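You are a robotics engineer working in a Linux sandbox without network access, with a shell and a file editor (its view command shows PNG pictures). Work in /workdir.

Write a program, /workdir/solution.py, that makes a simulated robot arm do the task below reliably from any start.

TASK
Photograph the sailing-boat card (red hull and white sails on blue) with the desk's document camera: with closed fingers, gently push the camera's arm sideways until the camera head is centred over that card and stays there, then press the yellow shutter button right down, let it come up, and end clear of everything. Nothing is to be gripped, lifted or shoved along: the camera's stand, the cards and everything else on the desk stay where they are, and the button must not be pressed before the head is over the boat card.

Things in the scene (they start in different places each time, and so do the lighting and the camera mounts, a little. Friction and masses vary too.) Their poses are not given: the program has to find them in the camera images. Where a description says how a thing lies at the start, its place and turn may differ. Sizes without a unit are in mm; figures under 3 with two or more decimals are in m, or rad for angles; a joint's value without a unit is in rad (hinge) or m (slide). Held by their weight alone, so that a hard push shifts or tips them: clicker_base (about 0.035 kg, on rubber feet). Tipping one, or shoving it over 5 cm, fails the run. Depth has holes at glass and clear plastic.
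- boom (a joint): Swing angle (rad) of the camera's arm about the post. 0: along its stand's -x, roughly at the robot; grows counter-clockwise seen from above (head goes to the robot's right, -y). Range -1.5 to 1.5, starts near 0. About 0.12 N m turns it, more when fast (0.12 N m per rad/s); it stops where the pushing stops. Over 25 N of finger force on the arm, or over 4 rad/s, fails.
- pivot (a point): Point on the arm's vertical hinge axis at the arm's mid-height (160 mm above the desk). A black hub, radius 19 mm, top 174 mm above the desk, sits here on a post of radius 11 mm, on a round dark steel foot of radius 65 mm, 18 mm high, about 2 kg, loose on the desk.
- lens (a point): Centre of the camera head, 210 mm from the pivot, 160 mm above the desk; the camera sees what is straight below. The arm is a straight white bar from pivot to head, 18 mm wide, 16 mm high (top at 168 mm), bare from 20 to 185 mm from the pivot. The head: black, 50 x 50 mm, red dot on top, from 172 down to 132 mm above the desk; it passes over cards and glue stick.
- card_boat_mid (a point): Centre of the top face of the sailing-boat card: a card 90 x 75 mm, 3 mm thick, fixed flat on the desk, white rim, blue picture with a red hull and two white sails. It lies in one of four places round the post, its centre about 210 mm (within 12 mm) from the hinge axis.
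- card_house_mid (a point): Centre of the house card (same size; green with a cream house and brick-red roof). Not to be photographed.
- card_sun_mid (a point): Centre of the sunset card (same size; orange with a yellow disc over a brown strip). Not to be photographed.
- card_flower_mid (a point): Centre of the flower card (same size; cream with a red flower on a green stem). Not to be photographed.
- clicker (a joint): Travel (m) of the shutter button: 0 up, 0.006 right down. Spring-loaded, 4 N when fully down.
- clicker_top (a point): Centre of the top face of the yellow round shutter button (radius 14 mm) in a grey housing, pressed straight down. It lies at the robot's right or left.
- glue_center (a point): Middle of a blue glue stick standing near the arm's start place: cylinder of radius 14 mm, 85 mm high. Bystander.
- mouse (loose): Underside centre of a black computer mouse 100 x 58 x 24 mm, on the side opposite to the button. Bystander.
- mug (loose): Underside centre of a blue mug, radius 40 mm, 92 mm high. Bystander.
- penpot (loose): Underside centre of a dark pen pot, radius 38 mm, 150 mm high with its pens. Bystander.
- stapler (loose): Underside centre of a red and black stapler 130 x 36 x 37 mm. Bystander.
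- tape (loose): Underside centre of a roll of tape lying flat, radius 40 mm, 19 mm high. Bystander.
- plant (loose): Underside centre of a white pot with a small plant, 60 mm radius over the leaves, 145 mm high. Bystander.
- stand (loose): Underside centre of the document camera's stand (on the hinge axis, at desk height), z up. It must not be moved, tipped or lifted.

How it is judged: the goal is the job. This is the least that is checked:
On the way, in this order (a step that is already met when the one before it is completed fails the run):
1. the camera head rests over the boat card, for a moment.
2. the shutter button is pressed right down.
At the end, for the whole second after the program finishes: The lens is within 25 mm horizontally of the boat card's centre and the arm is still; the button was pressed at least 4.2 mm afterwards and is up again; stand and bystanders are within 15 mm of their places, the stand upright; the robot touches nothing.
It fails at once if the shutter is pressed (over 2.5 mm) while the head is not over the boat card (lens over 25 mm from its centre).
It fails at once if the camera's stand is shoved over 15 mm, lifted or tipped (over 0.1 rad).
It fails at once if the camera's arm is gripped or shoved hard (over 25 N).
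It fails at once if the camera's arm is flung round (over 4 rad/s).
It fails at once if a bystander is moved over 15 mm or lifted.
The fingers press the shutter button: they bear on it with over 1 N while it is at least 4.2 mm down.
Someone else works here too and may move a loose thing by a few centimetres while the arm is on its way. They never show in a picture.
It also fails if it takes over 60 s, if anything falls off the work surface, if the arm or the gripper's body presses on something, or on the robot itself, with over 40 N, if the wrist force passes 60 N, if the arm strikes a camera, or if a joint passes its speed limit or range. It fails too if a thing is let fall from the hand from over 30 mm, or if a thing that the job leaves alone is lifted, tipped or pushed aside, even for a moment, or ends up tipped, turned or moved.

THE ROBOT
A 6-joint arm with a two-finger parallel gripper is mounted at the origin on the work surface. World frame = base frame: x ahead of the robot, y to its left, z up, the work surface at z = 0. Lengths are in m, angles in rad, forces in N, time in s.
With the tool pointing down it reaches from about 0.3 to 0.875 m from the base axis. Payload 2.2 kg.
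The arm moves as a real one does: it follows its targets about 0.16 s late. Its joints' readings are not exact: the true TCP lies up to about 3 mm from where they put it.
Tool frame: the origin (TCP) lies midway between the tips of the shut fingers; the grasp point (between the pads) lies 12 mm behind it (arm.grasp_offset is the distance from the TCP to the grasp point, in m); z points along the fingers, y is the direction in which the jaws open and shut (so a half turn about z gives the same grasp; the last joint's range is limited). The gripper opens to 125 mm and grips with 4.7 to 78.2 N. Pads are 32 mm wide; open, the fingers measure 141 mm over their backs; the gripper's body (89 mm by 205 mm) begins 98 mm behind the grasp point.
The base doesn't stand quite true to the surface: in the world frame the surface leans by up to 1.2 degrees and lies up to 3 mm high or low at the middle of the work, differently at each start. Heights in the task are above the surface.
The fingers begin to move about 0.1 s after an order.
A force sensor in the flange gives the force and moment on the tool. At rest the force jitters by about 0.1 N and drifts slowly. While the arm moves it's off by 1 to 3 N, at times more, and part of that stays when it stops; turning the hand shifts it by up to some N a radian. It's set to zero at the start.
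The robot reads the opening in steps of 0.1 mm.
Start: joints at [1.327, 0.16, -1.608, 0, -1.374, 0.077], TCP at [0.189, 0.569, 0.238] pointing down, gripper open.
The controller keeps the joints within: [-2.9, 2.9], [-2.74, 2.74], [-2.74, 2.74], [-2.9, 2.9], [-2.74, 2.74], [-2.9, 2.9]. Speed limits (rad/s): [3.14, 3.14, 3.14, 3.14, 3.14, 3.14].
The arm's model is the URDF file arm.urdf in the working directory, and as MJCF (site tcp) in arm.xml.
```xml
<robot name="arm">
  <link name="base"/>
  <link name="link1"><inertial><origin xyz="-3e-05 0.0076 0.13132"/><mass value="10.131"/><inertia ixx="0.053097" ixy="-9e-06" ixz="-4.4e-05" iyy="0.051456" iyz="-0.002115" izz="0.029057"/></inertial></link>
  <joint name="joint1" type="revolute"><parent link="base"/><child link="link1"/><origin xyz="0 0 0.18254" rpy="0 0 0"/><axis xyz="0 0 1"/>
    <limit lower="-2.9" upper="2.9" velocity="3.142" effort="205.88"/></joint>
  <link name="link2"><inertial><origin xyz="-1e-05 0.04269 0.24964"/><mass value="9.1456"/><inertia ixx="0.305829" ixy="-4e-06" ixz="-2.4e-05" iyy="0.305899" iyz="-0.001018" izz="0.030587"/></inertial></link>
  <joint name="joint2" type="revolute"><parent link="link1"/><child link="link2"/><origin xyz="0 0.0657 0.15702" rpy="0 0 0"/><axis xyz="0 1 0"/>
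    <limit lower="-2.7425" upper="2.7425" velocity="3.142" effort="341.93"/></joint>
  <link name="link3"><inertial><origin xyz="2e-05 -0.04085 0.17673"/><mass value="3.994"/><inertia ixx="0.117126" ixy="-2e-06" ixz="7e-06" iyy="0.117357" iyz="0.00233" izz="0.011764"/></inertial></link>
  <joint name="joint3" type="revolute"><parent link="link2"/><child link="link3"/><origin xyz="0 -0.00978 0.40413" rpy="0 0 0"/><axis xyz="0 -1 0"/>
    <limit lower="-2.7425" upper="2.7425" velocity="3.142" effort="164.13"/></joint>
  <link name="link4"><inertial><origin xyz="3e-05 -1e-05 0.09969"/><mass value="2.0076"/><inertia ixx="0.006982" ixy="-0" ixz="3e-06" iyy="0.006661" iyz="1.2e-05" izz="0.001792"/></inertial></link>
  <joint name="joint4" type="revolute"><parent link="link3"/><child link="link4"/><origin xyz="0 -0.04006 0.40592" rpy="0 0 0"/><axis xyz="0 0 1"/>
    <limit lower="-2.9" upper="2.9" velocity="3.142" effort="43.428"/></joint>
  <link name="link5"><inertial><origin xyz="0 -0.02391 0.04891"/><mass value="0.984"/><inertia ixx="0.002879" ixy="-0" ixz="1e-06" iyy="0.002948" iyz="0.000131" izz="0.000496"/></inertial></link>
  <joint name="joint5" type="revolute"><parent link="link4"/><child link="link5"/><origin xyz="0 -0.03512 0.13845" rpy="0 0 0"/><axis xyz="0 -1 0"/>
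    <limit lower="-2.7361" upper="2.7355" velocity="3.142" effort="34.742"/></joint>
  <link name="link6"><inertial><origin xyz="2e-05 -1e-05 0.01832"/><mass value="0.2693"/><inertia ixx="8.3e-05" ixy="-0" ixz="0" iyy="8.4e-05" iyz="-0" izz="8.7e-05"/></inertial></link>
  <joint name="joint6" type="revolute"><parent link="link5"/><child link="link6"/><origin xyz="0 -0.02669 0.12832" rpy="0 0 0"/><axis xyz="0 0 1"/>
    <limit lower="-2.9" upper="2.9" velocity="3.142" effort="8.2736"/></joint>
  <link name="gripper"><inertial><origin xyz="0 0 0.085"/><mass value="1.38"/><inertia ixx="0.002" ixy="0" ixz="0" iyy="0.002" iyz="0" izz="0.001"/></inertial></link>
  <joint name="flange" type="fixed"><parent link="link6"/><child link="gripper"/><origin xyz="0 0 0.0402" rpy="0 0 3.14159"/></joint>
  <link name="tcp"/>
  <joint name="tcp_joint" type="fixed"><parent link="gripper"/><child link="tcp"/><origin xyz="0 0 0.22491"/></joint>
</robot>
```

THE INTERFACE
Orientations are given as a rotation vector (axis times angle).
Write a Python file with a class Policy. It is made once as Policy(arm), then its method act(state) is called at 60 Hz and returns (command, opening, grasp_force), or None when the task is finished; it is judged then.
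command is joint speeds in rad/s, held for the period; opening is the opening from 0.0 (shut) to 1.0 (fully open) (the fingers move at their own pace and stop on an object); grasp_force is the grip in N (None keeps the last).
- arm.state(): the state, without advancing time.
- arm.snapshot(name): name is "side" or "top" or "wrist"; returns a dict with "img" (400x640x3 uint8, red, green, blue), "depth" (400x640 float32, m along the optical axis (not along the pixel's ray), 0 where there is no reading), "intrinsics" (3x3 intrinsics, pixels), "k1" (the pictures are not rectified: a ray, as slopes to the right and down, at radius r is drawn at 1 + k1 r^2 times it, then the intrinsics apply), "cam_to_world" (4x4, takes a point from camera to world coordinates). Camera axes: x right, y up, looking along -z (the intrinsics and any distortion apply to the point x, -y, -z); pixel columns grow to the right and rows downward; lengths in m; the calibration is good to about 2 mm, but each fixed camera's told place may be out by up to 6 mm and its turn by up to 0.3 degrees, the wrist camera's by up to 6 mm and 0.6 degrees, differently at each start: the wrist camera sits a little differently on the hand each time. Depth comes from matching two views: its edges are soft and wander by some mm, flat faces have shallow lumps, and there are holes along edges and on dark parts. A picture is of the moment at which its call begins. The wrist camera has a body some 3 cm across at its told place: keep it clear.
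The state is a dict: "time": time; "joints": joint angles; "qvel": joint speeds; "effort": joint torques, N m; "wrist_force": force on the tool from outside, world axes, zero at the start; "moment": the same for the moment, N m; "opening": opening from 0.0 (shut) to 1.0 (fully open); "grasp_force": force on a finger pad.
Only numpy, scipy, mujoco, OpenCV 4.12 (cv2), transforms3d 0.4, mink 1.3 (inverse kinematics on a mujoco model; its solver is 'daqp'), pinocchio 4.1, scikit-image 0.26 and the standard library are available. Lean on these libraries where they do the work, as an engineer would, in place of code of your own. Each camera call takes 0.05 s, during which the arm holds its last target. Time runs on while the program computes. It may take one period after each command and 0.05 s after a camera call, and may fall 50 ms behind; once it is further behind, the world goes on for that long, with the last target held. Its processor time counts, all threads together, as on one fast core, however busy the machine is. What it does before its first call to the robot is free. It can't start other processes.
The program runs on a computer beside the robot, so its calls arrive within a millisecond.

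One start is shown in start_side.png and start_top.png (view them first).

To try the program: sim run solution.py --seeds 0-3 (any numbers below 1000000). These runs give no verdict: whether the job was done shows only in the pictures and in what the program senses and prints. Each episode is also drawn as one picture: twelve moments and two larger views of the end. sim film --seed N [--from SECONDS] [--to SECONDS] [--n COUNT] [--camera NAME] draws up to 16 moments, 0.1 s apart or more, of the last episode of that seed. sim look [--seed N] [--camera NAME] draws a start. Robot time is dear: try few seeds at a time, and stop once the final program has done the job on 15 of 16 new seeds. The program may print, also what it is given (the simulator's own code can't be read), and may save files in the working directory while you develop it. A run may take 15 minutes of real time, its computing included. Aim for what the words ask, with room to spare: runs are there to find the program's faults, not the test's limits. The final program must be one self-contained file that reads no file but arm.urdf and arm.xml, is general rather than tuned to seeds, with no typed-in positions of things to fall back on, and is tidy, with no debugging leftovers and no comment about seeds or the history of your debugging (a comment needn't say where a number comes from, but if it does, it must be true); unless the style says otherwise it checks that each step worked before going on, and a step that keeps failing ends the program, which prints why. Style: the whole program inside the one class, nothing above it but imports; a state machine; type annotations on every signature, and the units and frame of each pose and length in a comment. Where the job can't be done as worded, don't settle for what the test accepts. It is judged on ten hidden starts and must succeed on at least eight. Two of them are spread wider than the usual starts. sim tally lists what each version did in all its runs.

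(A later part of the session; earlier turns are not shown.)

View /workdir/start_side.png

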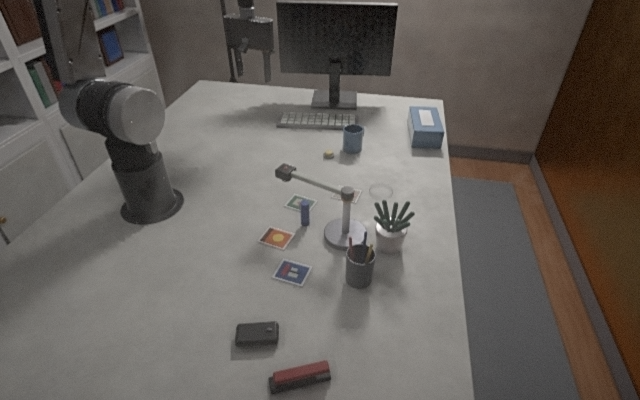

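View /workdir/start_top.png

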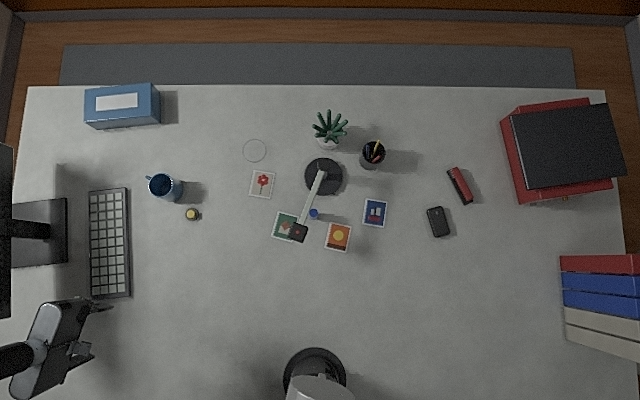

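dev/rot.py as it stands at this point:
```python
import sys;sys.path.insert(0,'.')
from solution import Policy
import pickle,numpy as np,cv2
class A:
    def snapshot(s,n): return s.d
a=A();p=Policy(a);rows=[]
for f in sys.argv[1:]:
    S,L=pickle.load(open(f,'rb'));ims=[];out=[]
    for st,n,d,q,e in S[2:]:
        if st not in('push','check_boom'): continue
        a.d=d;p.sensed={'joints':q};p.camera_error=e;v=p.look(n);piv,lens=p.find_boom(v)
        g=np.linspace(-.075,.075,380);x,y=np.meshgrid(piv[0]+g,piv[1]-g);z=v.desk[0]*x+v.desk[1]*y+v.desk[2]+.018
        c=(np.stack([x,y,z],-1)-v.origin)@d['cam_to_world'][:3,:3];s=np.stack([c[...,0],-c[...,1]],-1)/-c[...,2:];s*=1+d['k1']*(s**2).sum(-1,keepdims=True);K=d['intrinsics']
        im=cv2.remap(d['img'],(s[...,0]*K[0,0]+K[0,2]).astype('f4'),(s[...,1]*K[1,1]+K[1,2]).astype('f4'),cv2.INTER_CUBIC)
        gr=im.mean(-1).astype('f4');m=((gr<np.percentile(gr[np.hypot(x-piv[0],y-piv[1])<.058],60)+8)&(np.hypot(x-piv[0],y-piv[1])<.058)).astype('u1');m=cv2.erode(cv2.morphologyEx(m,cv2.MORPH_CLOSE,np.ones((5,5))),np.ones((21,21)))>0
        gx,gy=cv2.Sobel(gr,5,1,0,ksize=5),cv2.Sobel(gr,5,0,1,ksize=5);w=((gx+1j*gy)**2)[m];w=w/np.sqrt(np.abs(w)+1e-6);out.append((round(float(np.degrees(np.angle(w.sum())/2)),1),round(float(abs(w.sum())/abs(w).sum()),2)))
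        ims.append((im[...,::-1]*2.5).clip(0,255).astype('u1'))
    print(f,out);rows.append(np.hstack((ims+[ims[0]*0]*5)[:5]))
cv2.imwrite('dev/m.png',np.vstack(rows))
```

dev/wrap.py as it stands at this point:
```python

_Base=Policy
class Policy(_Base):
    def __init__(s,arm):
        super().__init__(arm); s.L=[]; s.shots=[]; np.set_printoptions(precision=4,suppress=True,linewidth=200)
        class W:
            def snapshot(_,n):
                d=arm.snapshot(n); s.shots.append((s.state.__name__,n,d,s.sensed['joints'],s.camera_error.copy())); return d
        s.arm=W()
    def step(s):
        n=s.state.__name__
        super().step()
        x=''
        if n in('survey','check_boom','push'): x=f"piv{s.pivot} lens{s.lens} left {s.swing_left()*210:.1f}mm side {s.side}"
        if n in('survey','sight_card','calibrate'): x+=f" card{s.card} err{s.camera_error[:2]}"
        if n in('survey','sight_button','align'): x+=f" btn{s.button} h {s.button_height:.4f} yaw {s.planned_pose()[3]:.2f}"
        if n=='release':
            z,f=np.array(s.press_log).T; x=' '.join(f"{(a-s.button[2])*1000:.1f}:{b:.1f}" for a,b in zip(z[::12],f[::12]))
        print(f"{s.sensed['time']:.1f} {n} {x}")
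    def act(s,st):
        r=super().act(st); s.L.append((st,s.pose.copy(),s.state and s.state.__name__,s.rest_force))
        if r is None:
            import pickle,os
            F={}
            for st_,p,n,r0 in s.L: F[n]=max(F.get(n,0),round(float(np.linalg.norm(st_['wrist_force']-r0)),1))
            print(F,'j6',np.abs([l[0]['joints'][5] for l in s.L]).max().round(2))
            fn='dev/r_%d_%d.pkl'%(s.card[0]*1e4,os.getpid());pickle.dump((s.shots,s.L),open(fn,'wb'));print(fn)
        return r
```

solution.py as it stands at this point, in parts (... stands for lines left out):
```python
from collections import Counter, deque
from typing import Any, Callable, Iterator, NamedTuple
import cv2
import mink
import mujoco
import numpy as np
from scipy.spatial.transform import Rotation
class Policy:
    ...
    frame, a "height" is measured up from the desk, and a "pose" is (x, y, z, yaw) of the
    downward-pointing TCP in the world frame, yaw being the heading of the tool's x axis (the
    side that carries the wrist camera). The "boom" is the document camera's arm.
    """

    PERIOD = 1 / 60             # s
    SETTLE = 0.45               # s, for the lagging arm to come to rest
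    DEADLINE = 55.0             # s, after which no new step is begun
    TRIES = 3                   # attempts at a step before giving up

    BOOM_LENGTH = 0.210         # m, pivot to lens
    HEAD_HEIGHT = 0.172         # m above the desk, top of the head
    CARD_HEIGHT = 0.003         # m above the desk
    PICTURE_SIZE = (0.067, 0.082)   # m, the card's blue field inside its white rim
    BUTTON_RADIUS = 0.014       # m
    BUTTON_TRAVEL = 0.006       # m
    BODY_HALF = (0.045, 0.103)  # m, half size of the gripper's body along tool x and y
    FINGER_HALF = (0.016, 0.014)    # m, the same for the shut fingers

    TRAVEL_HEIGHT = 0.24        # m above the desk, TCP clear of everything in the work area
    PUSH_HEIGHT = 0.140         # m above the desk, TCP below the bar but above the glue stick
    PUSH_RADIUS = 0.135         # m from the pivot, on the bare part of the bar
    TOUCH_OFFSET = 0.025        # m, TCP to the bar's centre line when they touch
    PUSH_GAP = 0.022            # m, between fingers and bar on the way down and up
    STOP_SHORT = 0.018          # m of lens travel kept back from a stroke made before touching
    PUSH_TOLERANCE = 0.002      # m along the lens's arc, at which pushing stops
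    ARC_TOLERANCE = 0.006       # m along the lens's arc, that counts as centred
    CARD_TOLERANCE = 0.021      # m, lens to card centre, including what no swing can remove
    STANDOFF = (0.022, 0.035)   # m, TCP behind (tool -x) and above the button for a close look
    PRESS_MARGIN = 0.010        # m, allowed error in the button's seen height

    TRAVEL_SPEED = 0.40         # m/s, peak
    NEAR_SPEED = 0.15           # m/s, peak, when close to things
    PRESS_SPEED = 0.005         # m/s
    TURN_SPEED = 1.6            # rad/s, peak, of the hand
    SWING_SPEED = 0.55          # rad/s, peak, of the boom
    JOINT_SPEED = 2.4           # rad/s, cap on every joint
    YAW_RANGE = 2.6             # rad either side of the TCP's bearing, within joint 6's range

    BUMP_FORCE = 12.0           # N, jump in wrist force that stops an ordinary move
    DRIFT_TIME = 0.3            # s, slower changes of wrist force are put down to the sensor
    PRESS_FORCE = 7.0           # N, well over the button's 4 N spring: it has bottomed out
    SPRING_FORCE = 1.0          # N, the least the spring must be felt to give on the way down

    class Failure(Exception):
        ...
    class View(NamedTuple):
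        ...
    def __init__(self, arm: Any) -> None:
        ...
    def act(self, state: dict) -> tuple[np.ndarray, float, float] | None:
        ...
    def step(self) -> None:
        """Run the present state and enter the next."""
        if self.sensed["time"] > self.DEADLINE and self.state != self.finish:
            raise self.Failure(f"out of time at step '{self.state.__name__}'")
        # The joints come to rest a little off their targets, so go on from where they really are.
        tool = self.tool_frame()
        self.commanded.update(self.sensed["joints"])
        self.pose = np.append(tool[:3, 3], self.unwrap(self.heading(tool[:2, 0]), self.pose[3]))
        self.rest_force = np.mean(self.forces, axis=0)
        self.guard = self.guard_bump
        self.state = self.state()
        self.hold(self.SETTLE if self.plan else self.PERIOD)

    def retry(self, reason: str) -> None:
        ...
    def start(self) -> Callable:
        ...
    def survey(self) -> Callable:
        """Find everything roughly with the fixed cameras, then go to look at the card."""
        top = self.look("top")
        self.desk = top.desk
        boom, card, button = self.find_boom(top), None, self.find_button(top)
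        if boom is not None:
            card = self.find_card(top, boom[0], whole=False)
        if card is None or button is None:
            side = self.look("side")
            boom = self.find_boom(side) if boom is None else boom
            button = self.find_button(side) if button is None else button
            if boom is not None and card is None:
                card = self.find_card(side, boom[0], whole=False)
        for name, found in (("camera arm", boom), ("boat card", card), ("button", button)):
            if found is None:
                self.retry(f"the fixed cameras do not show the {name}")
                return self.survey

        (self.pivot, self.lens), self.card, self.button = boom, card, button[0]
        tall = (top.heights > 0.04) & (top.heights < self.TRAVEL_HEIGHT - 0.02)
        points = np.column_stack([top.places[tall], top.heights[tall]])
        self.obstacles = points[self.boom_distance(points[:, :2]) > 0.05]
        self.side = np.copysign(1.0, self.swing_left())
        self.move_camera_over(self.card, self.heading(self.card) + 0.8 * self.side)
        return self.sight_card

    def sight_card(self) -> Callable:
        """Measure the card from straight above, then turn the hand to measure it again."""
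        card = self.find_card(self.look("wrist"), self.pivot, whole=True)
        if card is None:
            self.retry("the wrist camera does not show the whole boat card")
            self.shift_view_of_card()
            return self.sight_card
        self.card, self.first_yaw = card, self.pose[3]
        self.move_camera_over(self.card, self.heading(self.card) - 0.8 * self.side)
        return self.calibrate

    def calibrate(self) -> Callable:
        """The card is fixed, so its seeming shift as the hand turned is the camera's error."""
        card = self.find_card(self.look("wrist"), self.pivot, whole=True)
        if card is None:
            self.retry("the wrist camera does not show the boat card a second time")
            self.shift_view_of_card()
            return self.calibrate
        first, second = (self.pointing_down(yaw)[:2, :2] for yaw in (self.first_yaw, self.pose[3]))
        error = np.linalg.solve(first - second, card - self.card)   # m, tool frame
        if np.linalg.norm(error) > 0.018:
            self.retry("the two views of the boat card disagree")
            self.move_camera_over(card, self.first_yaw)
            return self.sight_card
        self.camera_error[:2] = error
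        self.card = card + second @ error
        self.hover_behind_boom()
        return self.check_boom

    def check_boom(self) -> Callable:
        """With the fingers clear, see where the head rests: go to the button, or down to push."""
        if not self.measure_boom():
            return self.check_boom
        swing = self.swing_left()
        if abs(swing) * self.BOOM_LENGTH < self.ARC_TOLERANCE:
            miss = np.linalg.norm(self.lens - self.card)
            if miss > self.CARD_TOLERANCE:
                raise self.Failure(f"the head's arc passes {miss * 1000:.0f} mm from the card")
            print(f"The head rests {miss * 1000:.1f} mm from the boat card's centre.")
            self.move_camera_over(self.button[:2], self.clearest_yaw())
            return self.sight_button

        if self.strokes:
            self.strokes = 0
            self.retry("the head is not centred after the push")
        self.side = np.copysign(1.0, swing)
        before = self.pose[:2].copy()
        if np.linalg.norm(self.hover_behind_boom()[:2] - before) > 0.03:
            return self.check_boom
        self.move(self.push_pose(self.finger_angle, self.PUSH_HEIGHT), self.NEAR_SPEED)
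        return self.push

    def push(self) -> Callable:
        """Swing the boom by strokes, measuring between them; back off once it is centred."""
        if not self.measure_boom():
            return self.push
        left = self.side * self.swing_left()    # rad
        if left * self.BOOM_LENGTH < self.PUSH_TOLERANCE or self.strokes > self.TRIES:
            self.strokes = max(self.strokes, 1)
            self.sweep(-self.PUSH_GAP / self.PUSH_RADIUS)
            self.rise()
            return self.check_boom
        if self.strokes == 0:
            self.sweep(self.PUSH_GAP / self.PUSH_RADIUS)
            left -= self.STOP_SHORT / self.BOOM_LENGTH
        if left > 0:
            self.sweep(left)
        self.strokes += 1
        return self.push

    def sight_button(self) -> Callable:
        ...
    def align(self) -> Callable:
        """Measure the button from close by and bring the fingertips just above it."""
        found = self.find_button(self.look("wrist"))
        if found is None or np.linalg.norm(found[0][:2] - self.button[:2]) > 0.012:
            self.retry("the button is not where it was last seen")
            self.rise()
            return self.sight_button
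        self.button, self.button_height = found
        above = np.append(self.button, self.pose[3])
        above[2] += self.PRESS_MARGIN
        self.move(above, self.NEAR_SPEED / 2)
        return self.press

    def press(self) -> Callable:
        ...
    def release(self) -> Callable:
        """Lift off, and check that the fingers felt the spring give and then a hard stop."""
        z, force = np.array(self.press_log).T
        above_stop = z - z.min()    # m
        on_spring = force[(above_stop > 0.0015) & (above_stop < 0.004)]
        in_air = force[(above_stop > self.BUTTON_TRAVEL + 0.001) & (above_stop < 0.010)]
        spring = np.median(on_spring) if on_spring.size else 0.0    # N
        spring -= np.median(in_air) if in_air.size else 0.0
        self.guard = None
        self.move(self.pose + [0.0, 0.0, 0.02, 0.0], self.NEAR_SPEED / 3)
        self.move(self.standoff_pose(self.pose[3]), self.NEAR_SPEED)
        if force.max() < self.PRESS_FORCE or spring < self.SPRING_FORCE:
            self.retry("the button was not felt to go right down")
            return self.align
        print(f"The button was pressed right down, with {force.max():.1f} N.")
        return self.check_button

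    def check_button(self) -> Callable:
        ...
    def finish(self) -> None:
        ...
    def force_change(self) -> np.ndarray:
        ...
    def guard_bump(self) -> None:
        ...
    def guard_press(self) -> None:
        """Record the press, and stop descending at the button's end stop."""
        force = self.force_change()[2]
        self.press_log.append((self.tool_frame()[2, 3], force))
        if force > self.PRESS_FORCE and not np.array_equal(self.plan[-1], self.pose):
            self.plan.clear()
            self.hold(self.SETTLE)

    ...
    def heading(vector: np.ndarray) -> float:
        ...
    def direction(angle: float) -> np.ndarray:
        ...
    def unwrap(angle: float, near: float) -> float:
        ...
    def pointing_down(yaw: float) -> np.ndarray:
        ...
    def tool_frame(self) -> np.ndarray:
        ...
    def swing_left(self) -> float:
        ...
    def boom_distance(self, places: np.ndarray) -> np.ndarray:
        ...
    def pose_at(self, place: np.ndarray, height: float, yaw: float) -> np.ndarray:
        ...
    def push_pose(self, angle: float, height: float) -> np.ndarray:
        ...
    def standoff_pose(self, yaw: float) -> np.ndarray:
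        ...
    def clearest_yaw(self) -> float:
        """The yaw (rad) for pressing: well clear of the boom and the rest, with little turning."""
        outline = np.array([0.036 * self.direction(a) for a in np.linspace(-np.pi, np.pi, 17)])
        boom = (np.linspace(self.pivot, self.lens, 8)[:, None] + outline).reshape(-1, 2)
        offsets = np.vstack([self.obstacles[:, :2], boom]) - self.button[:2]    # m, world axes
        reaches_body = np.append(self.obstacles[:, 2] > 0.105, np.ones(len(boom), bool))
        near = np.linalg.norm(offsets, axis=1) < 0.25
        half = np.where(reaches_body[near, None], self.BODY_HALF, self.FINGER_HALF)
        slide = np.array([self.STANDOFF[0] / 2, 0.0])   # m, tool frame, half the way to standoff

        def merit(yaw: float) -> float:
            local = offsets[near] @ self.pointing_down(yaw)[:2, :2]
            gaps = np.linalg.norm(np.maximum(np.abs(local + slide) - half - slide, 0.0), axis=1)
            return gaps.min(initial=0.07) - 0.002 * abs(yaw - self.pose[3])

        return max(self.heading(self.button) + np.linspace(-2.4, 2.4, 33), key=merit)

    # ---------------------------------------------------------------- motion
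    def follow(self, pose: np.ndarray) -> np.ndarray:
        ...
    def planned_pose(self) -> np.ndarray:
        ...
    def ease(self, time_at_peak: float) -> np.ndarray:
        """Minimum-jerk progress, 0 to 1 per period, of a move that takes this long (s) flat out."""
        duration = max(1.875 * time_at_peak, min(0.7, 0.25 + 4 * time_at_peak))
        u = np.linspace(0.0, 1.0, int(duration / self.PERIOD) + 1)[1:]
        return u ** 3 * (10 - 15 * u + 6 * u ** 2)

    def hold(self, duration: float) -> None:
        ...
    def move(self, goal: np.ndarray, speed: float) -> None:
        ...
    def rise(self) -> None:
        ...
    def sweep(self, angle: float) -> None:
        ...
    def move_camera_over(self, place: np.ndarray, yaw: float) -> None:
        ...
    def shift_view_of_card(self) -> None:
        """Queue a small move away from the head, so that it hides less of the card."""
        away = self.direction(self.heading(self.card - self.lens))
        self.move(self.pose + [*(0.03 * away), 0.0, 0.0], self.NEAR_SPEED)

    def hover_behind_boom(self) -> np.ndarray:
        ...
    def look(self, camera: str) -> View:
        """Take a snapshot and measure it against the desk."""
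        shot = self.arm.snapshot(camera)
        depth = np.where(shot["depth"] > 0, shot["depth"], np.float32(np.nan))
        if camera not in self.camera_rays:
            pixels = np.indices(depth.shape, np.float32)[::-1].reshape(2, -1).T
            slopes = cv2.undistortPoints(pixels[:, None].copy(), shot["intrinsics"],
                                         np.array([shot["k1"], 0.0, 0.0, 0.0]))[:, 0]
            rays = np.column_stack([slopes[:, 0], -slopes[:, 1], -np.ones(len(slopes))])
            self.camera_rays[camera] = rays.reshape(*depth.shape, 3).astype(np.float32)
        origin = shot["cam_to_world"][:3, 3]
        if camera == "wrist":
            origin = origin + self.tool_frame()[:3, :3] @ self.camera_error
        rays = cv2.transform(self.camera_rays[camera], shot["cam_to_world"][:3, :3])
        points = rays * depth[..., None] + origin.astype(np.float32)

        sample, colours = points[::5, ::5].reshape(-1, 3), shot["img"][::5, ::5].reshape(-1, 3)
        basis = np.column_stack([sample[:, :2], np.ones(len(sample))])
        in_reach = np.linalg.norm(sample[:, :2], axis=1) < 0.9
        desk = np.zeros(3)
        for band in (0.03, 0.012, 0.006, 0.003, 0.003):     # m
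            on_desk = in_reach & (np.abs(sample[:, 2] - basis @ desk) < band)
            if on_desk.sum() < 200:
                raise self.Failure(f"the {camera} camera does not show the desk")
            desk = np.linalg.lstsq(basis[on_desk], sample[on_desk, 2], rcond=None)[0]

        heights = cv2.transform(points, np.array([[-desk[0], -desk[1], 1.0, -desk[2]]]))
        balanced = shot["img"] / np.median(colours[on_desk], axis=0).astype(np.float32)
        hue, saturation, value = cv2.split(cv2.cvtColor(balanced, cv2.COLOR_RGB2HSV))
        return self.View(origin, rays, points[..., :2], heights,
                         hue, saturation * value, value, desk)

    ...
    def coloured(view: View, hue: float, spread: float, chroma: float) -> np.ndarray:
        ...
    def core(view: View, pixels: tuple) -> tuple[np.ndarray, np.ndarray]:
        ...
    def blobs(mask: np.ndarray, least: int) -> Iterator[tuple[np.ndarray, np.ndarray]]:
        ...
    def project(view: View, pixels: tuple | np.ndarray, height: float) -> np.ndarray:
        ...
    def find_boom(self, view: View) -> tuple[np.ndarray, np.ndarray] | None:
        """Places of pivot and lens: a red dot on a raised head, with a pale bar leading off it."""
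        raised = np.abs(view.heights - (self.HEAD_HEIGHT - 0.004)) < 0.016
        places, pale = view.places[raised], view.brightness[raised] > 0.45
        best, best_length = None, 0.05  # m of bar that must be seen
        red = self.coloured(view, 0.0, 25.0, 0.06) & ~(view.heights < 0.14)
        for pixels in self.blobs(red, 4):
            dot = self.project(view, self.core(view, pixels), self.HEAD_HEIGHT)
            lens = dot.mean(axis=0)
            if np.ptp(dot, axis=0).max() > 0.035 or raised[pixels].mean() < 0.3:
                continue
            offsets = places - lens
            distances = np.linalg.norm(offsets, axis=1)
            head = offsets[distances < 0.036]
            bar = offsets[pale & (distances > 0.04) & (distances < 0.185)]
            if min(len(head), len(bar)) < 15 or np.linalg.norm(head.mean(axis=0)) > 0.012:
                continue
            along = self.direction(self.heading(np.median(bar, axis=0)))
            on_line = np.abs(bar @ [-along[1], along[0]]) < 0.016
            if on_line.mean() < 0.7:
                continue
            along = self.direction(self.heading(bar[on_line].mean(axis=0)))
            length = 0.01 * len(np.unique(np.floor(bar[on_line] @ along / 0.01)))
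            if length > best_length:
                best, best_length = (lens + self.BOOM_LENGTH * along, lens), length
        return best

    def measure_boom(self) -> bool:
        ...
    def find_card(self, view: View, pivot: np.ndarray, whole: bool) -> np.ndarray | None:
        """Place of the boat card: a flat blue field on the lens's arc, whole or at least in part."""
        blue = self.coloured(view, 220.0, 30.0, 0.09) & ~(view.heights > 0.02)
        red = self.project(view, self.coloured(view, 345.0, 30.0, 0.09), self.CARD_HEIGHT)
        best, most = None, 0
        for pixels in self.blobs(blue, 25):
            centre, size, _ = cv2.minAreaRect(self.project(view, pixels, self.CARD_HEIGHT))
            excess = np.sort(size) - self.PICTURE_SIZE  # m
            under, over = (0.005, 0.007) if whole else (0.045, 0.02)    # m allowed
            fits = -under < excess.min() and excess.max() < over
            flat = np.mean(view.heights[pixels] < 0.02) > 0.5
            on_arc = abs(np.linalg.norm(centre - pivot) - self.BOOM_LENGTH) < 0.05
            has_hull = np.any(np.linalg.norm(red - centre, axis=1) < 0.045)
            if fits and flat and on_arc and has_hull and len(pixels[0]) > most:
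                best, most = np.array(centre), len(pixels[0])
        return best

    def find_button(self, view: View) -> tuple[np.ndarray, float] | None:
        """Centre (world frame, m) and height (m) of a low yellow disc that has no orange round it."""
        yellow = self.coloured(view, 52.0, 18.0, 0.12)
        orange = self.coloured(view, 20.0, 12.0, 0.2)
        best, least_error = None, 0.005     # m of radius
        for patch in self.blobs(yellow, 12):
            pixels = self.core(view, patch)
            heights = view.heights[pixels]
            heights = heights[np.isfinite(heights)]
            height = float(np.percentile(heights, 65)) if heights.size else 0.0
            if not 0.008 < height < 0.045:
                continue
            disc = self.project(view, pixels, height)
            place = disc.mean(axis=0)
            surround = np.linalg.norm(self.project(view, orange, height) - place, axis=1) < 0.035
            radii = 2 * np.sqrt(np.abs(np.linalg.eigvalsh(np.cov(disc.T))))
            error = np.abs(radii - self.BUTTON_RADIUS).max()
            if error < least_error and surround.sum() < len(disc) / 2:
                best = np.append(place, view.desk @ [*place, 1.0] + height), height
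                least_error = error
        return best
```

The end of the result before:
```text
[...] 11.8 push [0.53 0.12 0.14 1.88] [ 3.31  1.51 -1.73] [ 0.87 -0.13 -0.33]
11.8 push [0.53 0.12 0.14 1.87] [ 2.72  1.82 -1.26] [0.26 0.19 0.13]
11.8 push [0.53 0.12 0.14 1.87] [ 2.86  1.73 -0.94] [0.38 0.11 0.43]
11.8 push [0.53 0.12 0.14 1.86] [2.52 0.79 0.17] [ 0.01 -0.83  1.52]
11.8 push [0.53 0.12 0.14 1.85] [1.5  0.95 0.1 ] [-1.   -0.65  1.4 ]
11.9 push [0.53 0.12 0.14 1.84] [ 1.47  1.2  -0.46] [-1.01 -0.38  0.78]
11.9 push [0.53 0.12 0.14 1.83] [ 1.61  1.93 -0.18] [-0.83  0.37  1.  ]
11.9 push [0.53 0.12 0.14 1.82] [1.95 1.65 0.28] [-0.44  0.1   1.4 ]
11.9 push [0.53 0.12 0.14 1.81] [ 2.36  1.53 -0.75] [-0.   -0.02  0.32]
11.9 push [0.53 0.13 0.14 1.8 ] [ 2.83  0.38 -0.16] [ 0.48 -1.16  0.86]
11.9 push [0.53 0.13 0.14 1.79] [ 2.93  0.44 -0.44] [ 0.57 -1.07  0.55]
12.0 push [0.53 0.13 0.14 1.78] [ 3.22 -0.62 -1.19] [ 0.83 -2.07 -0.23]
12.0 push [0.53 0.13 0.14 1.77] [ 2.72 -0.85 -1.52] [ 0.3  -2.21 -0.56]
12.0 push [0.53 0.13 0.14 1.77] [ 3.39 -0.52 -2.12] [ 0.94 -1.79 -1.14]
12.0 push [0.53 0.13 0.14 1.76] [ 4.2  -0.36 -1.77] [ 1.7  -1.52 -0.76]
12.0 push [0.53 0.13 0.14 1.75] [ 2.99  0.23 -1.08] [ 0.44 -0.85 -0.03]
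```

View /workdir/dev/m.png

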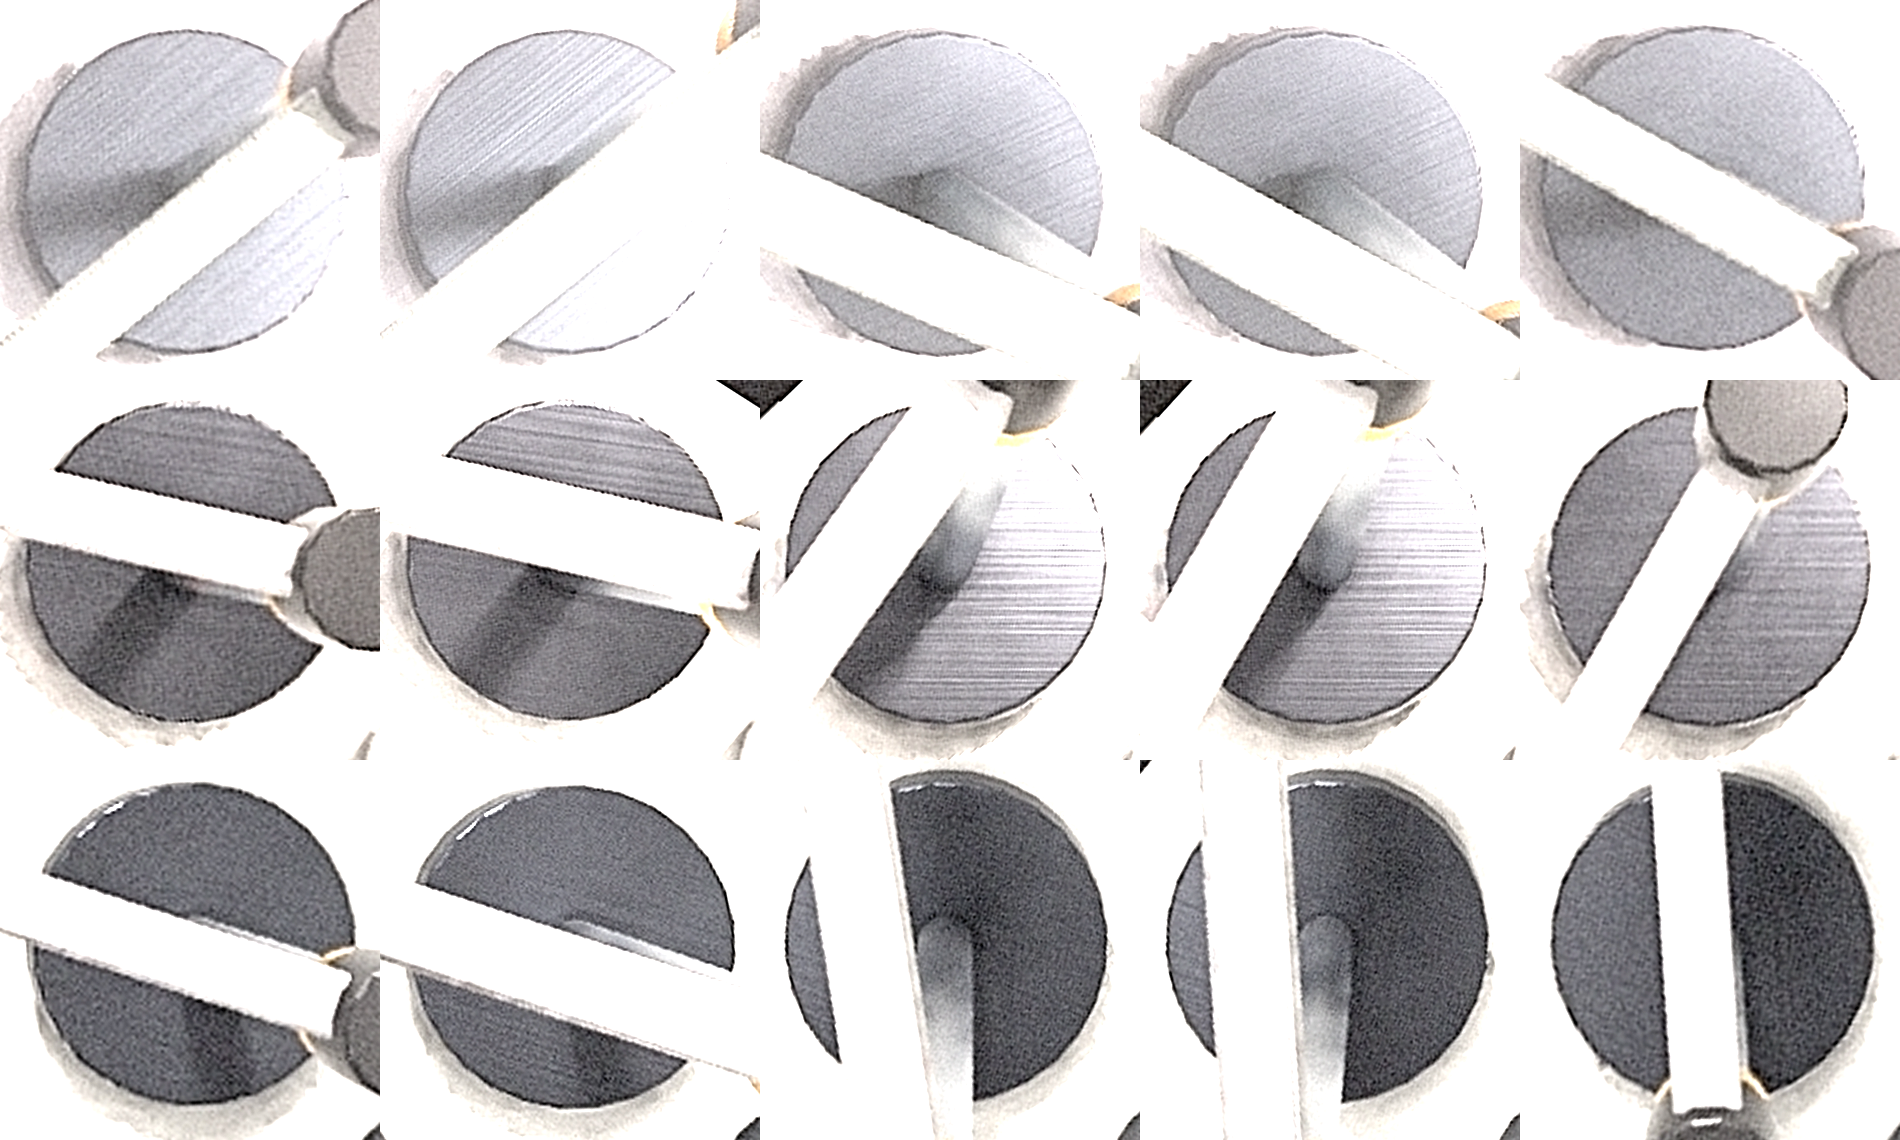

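```bash
cd /workdir; python - <<'E'
s=open('dev/rot.py').read()
i=s.index("        gx,gy=");j=s.index("        ims.append")
s=s[:i]+'''        ok=(np.hypot(x-piv[0],y-piv[1])<.058)&(cv2.remap(np.nan_to_num(v.heights,nan=.018).astype('f4'),(s[...,0]*K[0,0]+K[0,2]).astype('f4'),(s[...,1]*K[1,1]+K[1,2]).astype('f4'),cv2.INTER_NEAREST)<.026)
        m=cv2.erode(ok.astype('u1'),np.ones((17,17)))>0
        hp=(gr-cv2.GaussianBlur(gr,None,3));hp=np.clip(hp,-6,6)[m];X,Y=x[m],y[m];sc=[]
        th=np.arange(-90,90,.25)
        for t in np.radians(th):
            b=((-X*np.sin(t)+Y*np.cos(t))/.0005);b=(b-b.min()).astype(int);sc.append((np.bincount(b,hp)**2/np.maximum(np.bincount(b),1)).sum())
        sc=np.array(sc);out.append((float(th[sc.argmax()]),round(float(sc.max()/np.median(sc)),1)))
'''+s[j:]
open('dev/rot.py','w').write(s)
E
python dev/rot.py dev/r_*
mk(){ cat solution.py dev/wrap.py > dev/$1.py; cat >> dev/$1.py <<E
    SWING_SPEED=$2; PUSH_RADIUS=$3
    def sight_button(s): return s.finish
E
}
mk e1 0.2 0.135; mk e2 1.1 0.135; mkdir -p dev/old; mv dev/r_* dev/x_* dev/old
for e in e1 e2; do sim run dev/$e.py --seeds 1 | grep -E "push|check_boom|ran"; python dev/rot.py dev/r_*; mv dev/r_* dev/old; done; sim tally | tail -3
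```

```text
dev/r_4469_6772.pkl [(5.0, 2.1), (5.0, 6.7), (-36.25, 1.7), (8.5, 1.7), (-27.25, 1.6)]
dev/r_4746_11871.pkl [(38.25, 6.9), (38.25, 50.9), (24.25, 11.7), (24.25, 11.8), (16.75, 1.6)]
dev/r_4826_6770.pkl [(5.0, 2.5), (5.0, 18.1), (5.5, 4.3), (4.5, 4.4), (4.75, 2.0)]
dev/r_6041_6771.pkl [(-8.0, 3.0), (-7.75, 8.9), (0.0, 83.8), (-0.25, 75.8), (0.0, 17.4)]
dev/r_6722_6773.pkl [(50.0, 1.7), (-17.0, 4.0), (-1.75, 1.5), (-17.25, 1.6), (-27.0, 2.0)]
seed 1: ran (30.18 s)
    6.8 check_boom piv[0.6598 0.1569] lens[0.4973 0.0238] left -251.6mm side -1.0
    8.8 push piv[0.6586 0.1569] lens[0.4963 0.0237] left -252.2mm side -1.0
    21.3 push piv[0.6612 0.1589] lens[0.469  0.2436] left -17.8mm side -1.0
    22.6 push piv[0.6613 0.1587] lens[0.4776 0.2604] left 1.0mm side -1.0
    25.5 check_boom piv[0.6602 0.157 ] lens[0.4778 0.2611] left 1.8mm side -1.0
    {'survey': 0, 'sight_card': 4.5, 'calibrate': 4.4, 'check_boom': 5.3, 'push': 2.5, 'sight_button': 3.7, 'finish': 0.2, None: 0.1} j6 2.47
dev/r_4747_13685.pkl [(38.25, 7.2), (38.25, 50.8), (38.5, 3.0), (38.25, 2.9), (-54.5, 1.8)]
seed 1: ran (19.87 s)
    6.8 check_boom piv[0.6598 0.1569] lens[0.4973 0.0238] left -251.6mm side -1.0
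    8.8 push piv[0.6586 0.1569] lens[0.4963 0.0237] left -252.2mm side -1.0
    11.9 push piv[0.6608 0.1675] lens[0.4638 0.2402] left -23.4mm side -1.0
    13.1 push piv[0.661  0.1671] lens[0.474  0.2628] left 1.5mm side -1.0
    15.2 check_boom piv[0.66   0.1654] lens[0.4743 0.2634] left 2.1mm side -1.0
    {'survey': 0, 'sight_card': 4.5, 'calibrate': 4.4, 'check_boom': 5.3, 'push': 4.1, 'sight_button': 4.7, 'finish': 0.2, None: 0.2} j6 2.47
dev/r_4747_14568.pkl [(38.25, 7.2), (38.25, 50.8), (9.0, 27.1), (9.0, 24.3), (8.75, 4.1)]
version 7, dev/e1.py: 1 runs, on seeds 1; peak wrist force 2 N, highest fall 0 mm, largest shift of a thing to be left alone 0 mm
version 8, dev/e2.py: 1 runs, on seeds 1; peak wrist force 2 N, highest fall 0 mm, largest shift of a thing to be left alone 8 mm
The program as it stands hasn't run.
```

```bash
cd /workdir; cat > dev/ed.py <<'E'
s=open('solution.py').read()
def rep(a,b):
    global s
    assert s.count(a)==1,a
    s=s.replace(a,b)
rep("PUSH_RADIUS = 0.135 ","PUSH_RADIUS = 0.150 ")
rep("STANDOFF = (0.022, 0.035)","STANDOFF = (0.027, 0.035)")
rep("TRAVEL_SPEED = 0.40","TRAVEL_SPEED = 0.32")
rep("NEAR_SPEED = 0.15","NEAR_SPEED = 0.10")
rep("TURN_SPEED = 1.6","TURN_SPEED = 1.3")
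rep("SWING_SPEED = 0.55          # rad/s, peak, of the boom","SWING_SPEED = 0.14          # rad/s of the boom; much faster and its hinge drags the stand round")
rep('''    DEADLINE =''','''    RAMP = 0.6                  # s, to speed up or slow down
    DEADLINE =''')
rep('''    PRESS_MARGIN =''','''    REACH_TOLERANCE = 0.02      # m, by which a move may miss its goal
    PRESS_MARGIN =''')
i=s.index('        """Minimum-jerk');j=s.index("    def hold(")
s=s[:i]+'''        """Smooth progress, 0 to 1 per period, of a move that would take this long (s) flat out."""
        cruise = np.ones(int(time_at_peak / self.PERIOD) + 1)
        ramp = np.hanning(round(min(self.RAMP, 0.2 + 2 * time_at_peak) / self.PERIOD))
        progress = np.cumsum(np.convolve(cruise, ramp))
        return progress / progress[-1]

'''+s[j:]
rep('''        # The joints come to rest a little off their targets, so go on from where they really are.
        tool = self.tool_frame()
''','''        tool = self.tool_frame()
        if self.state != self.start and (np.linalg.norm(tool[:3, 3] - self.pose[:3])
                                         > self.REACH_TOLERANCE):
            raise self.Failure(f"the hand did not reach its place for '{self.state.__name__}'")
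        # The joints come to rest a little off their targets, so go on from where they really are.
''')
rep('''        if self.strokes == 0:
            self.sweep(self.PUSH_GAP / self.PUSH_RADIUS)
            left -= self.STOP_SHORT / self.BOOM_LENGTH
        if left > 0:
            self.sweep(left)
''','''        if self.strokes == 0:
            left += self.PUSH_GAP / self.PUSH_RADIUS - self.STOP_SHORT / self.BOOM_LENGTH
        self.sweep(left)
''')
rep('''        """Record the press, and stop descending at the button's end stop."""
        force = self.force_change()[2]
        self.press_log.append((self.tool_frame()[2, 3], force))
        if force > self.PRESS_FORCE and not np.array_equal(self.plan[-1], self.pose):
            self.plan.clear()
            self.hold(self.SETTLE)
''','''        """Stop descending at the button's end stop, and hold it there for a moment."""
        self.log_press()
        if self.force_change()[2] > self.PRESS_FORCE:
            self.plan.clear()
            self.hold(self.SETTLE)
            self.guard = self.log_press

    def log_press(self) -> None:
        """Record how low the fingertips are and how hard they bear down."""
        self.press_log.append((self.tool_frame()[2, 3], self.force_change()[2]))
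''')
rep("if force.max() < self.PRESS_FORCE or","if force[-1] < self.PRESS_FORCE or")
rep("{force.max():.1f} N","{force[-1]:.1f} N")
rep("(0.005, 0.007) if whole","(0.007, 0.008) if whole")
rep("220.0, 30.0, 0.09)","220.0, 30.0, 0.08)")
rep("self.move(self.pose + [0.0, 0.0, 0.02, 0.0], self.NEAR_SPEED / 3)","self.move(self.pose + [0.0, 0.0, 0.02, 0.0], self.NEAR_SPEED / 2)   # 0.02 m straight up")
rep("self.move(above, self.NEAR_SPEED / 2)","self.move(above, self.NEAR_SPEED)")
# units on the literals
rep("tall = (top.heights > 0.04) & (top.heights < self.TRAVEL_HEIGHT - 0.02)","tall = (top.heights > 0.04) & (top.heights < self.TRAVEL_HEIGHT - 0.02)     # m")
rep("self.boom_distance(points[:, :2]) > 0.05]","self.boom_distance(points[:, :2]) > 0.05]   # m; the boom will move")
rep("self.heading(self.card) + 0.8 * self.side","self.heading(self.card) + self.side * self.CARD_YAW")
rep("self.heading(self.card) - 0.8 * self.side","self.heading(self.card) - self.side * self.CARD_YAW")
rep('''    YAW_RANGE =''','''    CARD_YAW = 0.8              # rad either side of the card's bearing, for the two looks at it
    YAW_RANGE =''')
rep("np.linalg.norm(error) > 0.018:","np.linalg.norm(error) > 0.018:   # m")
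rep('''        before = self.pose[:2].copy()
        if np.linalg.norm(self.hover_behind_boom()[:2] - before) > 0.03:
''','''        if np.linalg.norm(self.hover_behind_boom()[:2] - self.pose[:2]) > 0.03:     # m
''')
rep("self.button[:2]) > 0.012:","self.button[:2]) > 0.012:     # m")
rep('''        outline = np.array([0.036 * self.direction(a) for a in np.linspace(-np.pi, np.pi, 17)])
''','''        outline = [self.HEAD_RADIUS * self.direction(a) for a in np.linspace(-np.pi, np.pi, 17)]
''')
rep("self.obstacles[:, 2] > 0.105,","self.obstacles[:, 2] > self.BODY_HEIGHT,")
rep("np.linalg.norm(offsets, axis=1) < 0.25\n","np.linalg.norm(offsets, axis=1) < 0.25   # m\n")
rep('''    CARD_HEIGHT =''','''    HEAD_RADIUS = 0.036         # m, lens to the head's corners
    CARD_HEIGHT =''')
rep('''    FINGER_HALF =''','''    BODY_HEIGHT = 0.105         # m above the desk, things lower stay under the gripper's body
    FINGER_HALF =''')
rep("offsets[distances < 0.036]","offsets[distances < self.HEAD_RADIUS]")
rep('''        def merit(yaw: float) -> float:
''','''        def merit(yaw: float) -> float:
            """Clearance (m), counted up to 0.07 m, less a little for each rad turned."""
''')
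rep("self.move(self.pose + [*(0.03 * away), 0.0, 0.0], self.NEAR_SPEED)","self.move(self.pose + [*(0.03 * away), 0.0, 0.0], self.NEAR_SPEED)  # m, world frame")
rep("np.linalg.norm(sample[:, :2], axis=1) < 0.9\n","np.linalg.norm(sample[:, :2], axis=1) < 0.9  # m from the base axis\n")
rep("(self.HEAD_HEIGHT - 0.004)) < 0.016","(self.HEAD_HEIGHT - 0.004)) < 0.016  # m")
rep("~(view.heights < 0.14)","~(view.heights < 0.14)    # m")
rep("raised[pixels].mean() < 0.3:","raised[pixels].mean() < 0.3:    # m; share")
rep("offsets = places - lens\n","offsets = places - lens     # m, world axes\n")
rep("(distances < 0.185)]","(distances < 0.185)]     # m")
rep("head.mean(axis=0)) > 0.012:","head.mean(axis=0)) > 0.012:  # m")
rep("along[0]]) < 0.016","along[0]]) < 0.016  # m")
rep("along / 0.01)))","along / 0.01)))    # m")
rep("~(view.heights > 0.02)","~(view.heights > 0.02)  # m")
rep("flat = np.mean(view.heights[pixels] < 0.02) > 0.5","flat = np.mean(view.heights[pixels] < 0.02) > 0.5   # m; share")
rep("self.BOOM_LENGTH) < 0.05\n","self.BOOM_LENGTH) < 0.05  # m\n")
rep("axis=1) < 0.045)\n","axis=1) < 0.045)     # m\n")
rep("< height < 0.045:","< height < 0.045:  # m above the desk")
rep('''            surround = np.linalg.norm(self.project(view, orange, height) - place, axis=1) < 0.035
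''','''            to_orange = np.linalg.norm(self.project(view, orange, height) - place, axis=1)  # m
''')
rep("surround.sum() < len(disc) / 2:","np.sum(to_orange < 0.035) < len(disc) / 2:")
rep("np.cov(disc.T))))","np.cov(disc.T))))     # m")
open('solution.py','w').write(s)
E
python dev/ed.py; awk 'length>100' solution.py
python - <<'E'
s=open('/workdir/dev/wrap.py').read()
s=s.replace("        super().step()\n","""        if n=='finish':
            v=s.look('top');b=s.find_boom(v);print('TOP at end: lens-card mm',b and (b[1]-s.c0)*1000,'pivot shift',b and (b[0]-s.p0)*1000)
        super().step()
        if n=='survey': s.c0=s.card.copy();s.p0=s.pivot.copy()
""")
open('/workdir/dev/wrap.py','w').write(s)
E
rm -f dev/x_*; cat solution.py dev/wrap.py > dev/dbg.py; sim run dev/dbg.py --seeds 10-13; python dev/rot.py dev/r_*; sim tally | tail -2
```

```text
        """Place of the boat card: a flat blue field on the lens's arc, whole or at least in part."""
        """Centre (world frame, m) and height (m) of a low yellow disc that has no orange round it."""
seed 10: ran (35.88 s, 0.07 s of it while the program computed)
  peaks (forces smoothed over 0.04 s; joint_speed as a share of its limit): {'wrist_N': 13.25, 'joint_speed': 0.47}
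  printed:
    0.0 start 
    0.1 survey piv[ 0.6766 -0.1223] lens[ 0.488  -0.0299] left 102.6mm side 1.0 card[ 0.4663 -0.1293] err[0. 0.] btn[ 0.4147 -0.3768  0.0135] h 0.0000 yaw 0.53
    3.6 sight_card  card[ 0.4632 -0.1254] err[0. 0.]
    5.9 calibrate  card[ 0.4699 -0.127 ] err[0.005  0.0048]
    8.0 check_boom piv[ 0.6763 -0.1214] lens[ 0.4887 -0.0271] left 103.5mm side 1.0
    10.3 push piv[ 0.6746 -0.1225] lens[ 0.4874 -0.0272] left 103.5mm side 1.0
    15.3 push piv[ 0.6755 -0.1246] lens[ 0.4661 -0.1086] left 18.5mm side 1.0
    17.1 push piv[ 0.6758 -0.1248] lens[ 0.4658 -0.1274] left -0.3mm side 1.0
    The head rests 2.8 mm from the boat card's centre.
    20.4 check_boom piv[ 0.677  -0.1219] lens[ 0.4671 -0.1271] left -0.1mm side 1.0
    22.3 sight_button  btn[ 0.4191 -0.3763  0.0188] h 0.0000 yaw -1.93
    25.1 align  btn[ 0.4165 -0.3774  0.019 ] h 0.0225 yaw -1.93
    26.6 press 
    The button was pressed right down, with 11.3 N.
    29.8 release 9.9:-0.1 9.6:0.1 8.8:-0.1 7.9:0.5 6.8:-0.1 5.5:0.2 4.5:0.6 3.4:0.3 2.6:2.0 1.6:2.0 0.5:2.7 -0.5:2.9 -1.5:3.3 -2.5:3.7 -2.9:8.4 -2.9:11.2 -2.9:11.3
    32.2 check_button 
    TOP at end: lens-card mm [-0.1187  0.0107] pivot shift [-0.5085  0.3871]
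    Done: the boat card has been photographed.
    34.4 finish 
    {'survey': 0, 'sight_card': 3.4, 'calibrate': 3.2, 'check_boom': 3.2, 'push': 2.1, 'sight_button': 3.1, 'align': 2.9, 'press': 1.7, 'release': 12.1, 'check_button': 13.4, 'finish': 2.5, None: 0.2} j6 2.41
    dev/r_4698_15309.pkl
seed 11: ran (36.17 s)
  peaks (forces smoothed over 0.04 s; joint_speed as a share of its limit): {'wrist_N': 13.07, 'joint_speed': 0.47}
  printed:
    0.0 start 
    0.1 survey piv[0.6287 0.0775] lens[0.442  0.1735] left 115.9mm side 1.0 card[0.4206 0.0614] err[0. 0.] btn[0.3196 0.291  0.0216] h 0.0000 yaw 0.95
    3.0 sight_card  card[0.4296 0.057 ] err[0. 0.]
    5.4 calibrate  card[0.4296 0.0656] err[ 0.007  -0.0051]
    7.7 check_boom piv[0.6352 0.0773] lens[0.4498 0.1759] left 114.6mm side 1.0
    10.1 push piv[0.6346 0.0756] lens[0.4495 0.1747] left 113.5mm side 1.0
    15.4 push piv[0.637  0.0742] lens[0.4271 0.0821] left 16.6mm side 1.0
    17.1 push piv[0.6374 0.0744] lens[0.4277 0.0647] left -0.8mm side 1.0
    The head rests 2.2 mm from the boat card's centre.
    20.4 check_boom piv[0.637  0.0777] lens[0.4274 0.0654] left -0.0mm side 1.0
    22.5 sight_button  btn[0.3263 0.2969 0.0107] h 0.0000 yaw -1.66
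    25.4 align  btn[0.3286 0.2938 0.0117] h 0.0227 yaw -1.66
    26.8 press 
    The button was pressed right down, with 12.6 N.
    30.1 release 9.9:0.1 9.7:0.0 9.0:0.2 7.7:0.0 6.5:-0.0 5.5:0.1 4.5:0.2 3.5:0.4 2.7:1.6 1.6:1.8 0.6:2.5 -0.4:3.0 -1.4:3.4 -2.4:3.7 -3.2:5.7 -3.4:12.0 -3.4:12.7
    32.5 check_button 
    TOP at end: lens-card mm [-2.0334  1.4136] pivot shift [-0.6283 -0.9119]
    Done: the boat card has been photographed.
    34.8 finish 
    {'survey': 0, 'sight_card': 3.5, 'calibrate': 3.2, 'check_boom': 3.8, 'push': 2.0, 'sight_button': 3.9, 'align': 2.3, 'press': 1.8, 'release': 13.2, 'check_button': 14.4, 'finish': 2.2, None: 0.5} j6 2.68
    dev/r_4295_15306.pkl
seed 12: ran (43.79 s, 0.06 s of it while the program computed)
  peaks (forces smoothed over 0.04 s; joint_speed as a share of its limit): {'wrist_N': 11.18, 'joint_speed': 0.54}
  printed:
    0.0 start 
    0.1 survey piv[0.6468 0.0105] lens[0.4454 0.0702] left 242.3mm side 1.0 card[ 0.5165 -0.1425] err[0. 0.] btn[0.4742 0.3607 0.0239] h 0.0000 yaw 0.53
    3.7 sight_card  card[ 0.5189 -0.1437] err[0. 0.]
    6.0 calibrate  card[ 0.5197 -0.1447] err[0.0002 0.0013]
    8.0 check_boom piv[0.6468 0.0101] lens[0.4456 0.0704] left 246.7mm side 1.0
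    10.2 push piv[0.6449 0.0086] lens[0.4441 0.07  ] left 248.4mm side 1.0
    20.2 push piv[0.6503 0.0058] lens[ 0.4976 -0.1384] left 20.9mm side 1.0
    22.0 push piv[0.6507 0.006 ] lens[ 0.5136 -0.153 ] left -0.8mm side 1.0
    Trying again: the head is not centred after the push.
    25.4 check_boom piv[0.6773 0.0273] lens[ 0.5287 -0.1211] left 9.3mm side 1.0
    The head rests 9.2 mm from the boat card's centre.
    26.4 check_boom piv[0.6496 0.0084] lens[ 0.5143 -0.1521] left -0.7mm side 1.0
    29.0 sight_button  btn[0.4731 0.363  0.0175] h 0.0000 yaw -1.15
    31.8 align  btn[0.4728 0.3603 0.0197] h 0.0229 yaw -1.14
    33.3 press 
    The button was pressed right down, with 11.1 N.
    37.7 release 9.9:-0.1 9.4:-0.1 8.4:-0.1 7.4:0.3 6.4:0.3 5.5:0.5 4.5:0.5 3.4:0.3 2.4:0.3 1.5:0.1 0.4:0.2 -0.5:0.3 -1.5:0.8 -2.4:1.4 -3.4:2.0 -4.4:2.4 -5.4:2.9 -6.4:3.4 -7.4:3.7 -8.4:4.9 -8.5:9.9 -8.6:11.1
    40.1 check_button 
    TOP at end: lens-card mm [-3.9044 -6.214 ] pivot shift [-1.0706  3.2812]
    Done: the boat card has been photographed.
    42.4 finish 
    {'survey': 0, 'sight_card': 4.6, 'calibrate': 2.8, 'check_boom': 3.6, 'push': 1.9, 'sight_button': 3.5, 'align': 2.7, 'press': 1.8, 'release': 11.6, 'check_button': 12.8, 'finish': 2.4, None: 0.2} j6 2.45
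    dev/r_5197_15308.pkl
seed 13: ran (35.06 s, 0.06 s of it while the program computed)
  peaks (forces smoothed over 0.04 s; joint_speed as a share of its limit): {'wrist_N': 11.56, 'joint_speed': 0.46}
  printed:
    0.0 start 
    0.1 survey piv[0.6412 0.1308] lens[0.4474 0.2115] left -74.9mm side -1.0 card[0.4884 0.2735] err[0. 0.] btn[ 0.5753 -0.2396  0.0255] h 0.0000 yaw -0.29
    2.4 sight_card  card[0.4827 0.2699] err[0. 0.]
    4.7 calibrate  card[0.4843 0.2749] err[ 0.0001 -0.0052]
    5.9 check_boom piv[0.637  0.1298] lens[0.4435 0.2113] left -75.9mm side -1.0
    8.2 push piv[0.6363 0.1292] lens[0.4426 0.2102] left -77.3mm side -1.0
    12.4 push piv[0.6367 0.1312] lens[0.4716 0.2611] left -18.7mm side -1.0
    14.1 push piv[0.6366 0.1312] lens[0.4837 0.2752] left -0.1mm side -1.0
    The head rests 1.3 mm from the boat card's centre.
    17.4 check_boom piv[0.6364 0.1305] lens[0.485  0.2759] left 1.2mm side -1.0
    20.1 sight_button  btn[ 0.5745 -0.2412  0.0239] h 0.0000 yaw 1.10
    22.9 align  btn[ 0.5716 -0.2408  0.0235] h 0.0225 yaw 1.10
    24.4 press 
    The button was pressed right down, with 11.1 N.
    29.0 release 9.9:0.0 9.5:-0.2 8.4:-0.0 7.4:0.1 6.4:0.6 5.4:0.7 4.4:0.5 3.4:0.9 2.4:0.6 1.4:0.5 0.4:0.8 -0.6:0.7 -1.6:0.7 -2.6:0.8 -3.4:1.9 -4.4:2.5 -5.4:2.9 -6.5:3.5 -7.5:4.0 -8.5:4.3 -9.4:5.5 -9.5:10.1 -9.5:10.9
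    31.4 check_button 
    TOP at end: lens-card mm [0.863  1.8808] pivot shift [-2.4115 -2.8143]
    Done: the boat card has been photographed.
    33.6 finish 
    {'survey': 0, 'sight_card': 4.4, 'calibrate': 3.6, 'check_boom': 3.4, 'push': 2.1, 'sight_button': 4.6, 'align': 2.9, 'press': 1.5, 'release': 11.6, 'check_button': 13.3, 'finish': 2.9, None: 0.6} j6 1.53
    dev/r_4842_15307.pkl
seed 10 drawn, picture: /workdir/pics/film_24_10.png
seed 11 drawn, picture: /workdir/pics/film_24_11.png
seed 12 drawn, picture: /workdir/pics/film_24_12.png
seed 13 drawn, picture: /workdir/pics/film_24_13.png
4 run
dev/r_4295_15306.pkl [(83.75, 1.7), (7.5, 1.7), (-23.25, 3.3), (-23.5, 4.5), (-23.75, 1.6)]
dev/r_4698_15309.pkl [(-22.5, 4.9), (-22.75, 18.0), (-23.0, 25.6), (-23.0, 24.8), (-22.75, 7.7)]
dev/r_4842_15307.pkl [(-14.5, 4.5), (-14.5, 5.6), (35.75, 1.5), (-79.75, 1.5), (-84.0, 1.7)]
dev/r_5197_15308.pkl [(-19.0, 4.4), (-19.5, 16.9), (-19.5, 43.4), (-19.5, 37.1), (-19.0, 6.7), (-18.5, 5.6)]
version 9, dev/dbg.py: 4 runs, on seeds 10-13; peak wrist force 13 N, highest fall 0 mm, largest shift of a thing to be left alone 0 mm
The program as it stands hasn't run.
```

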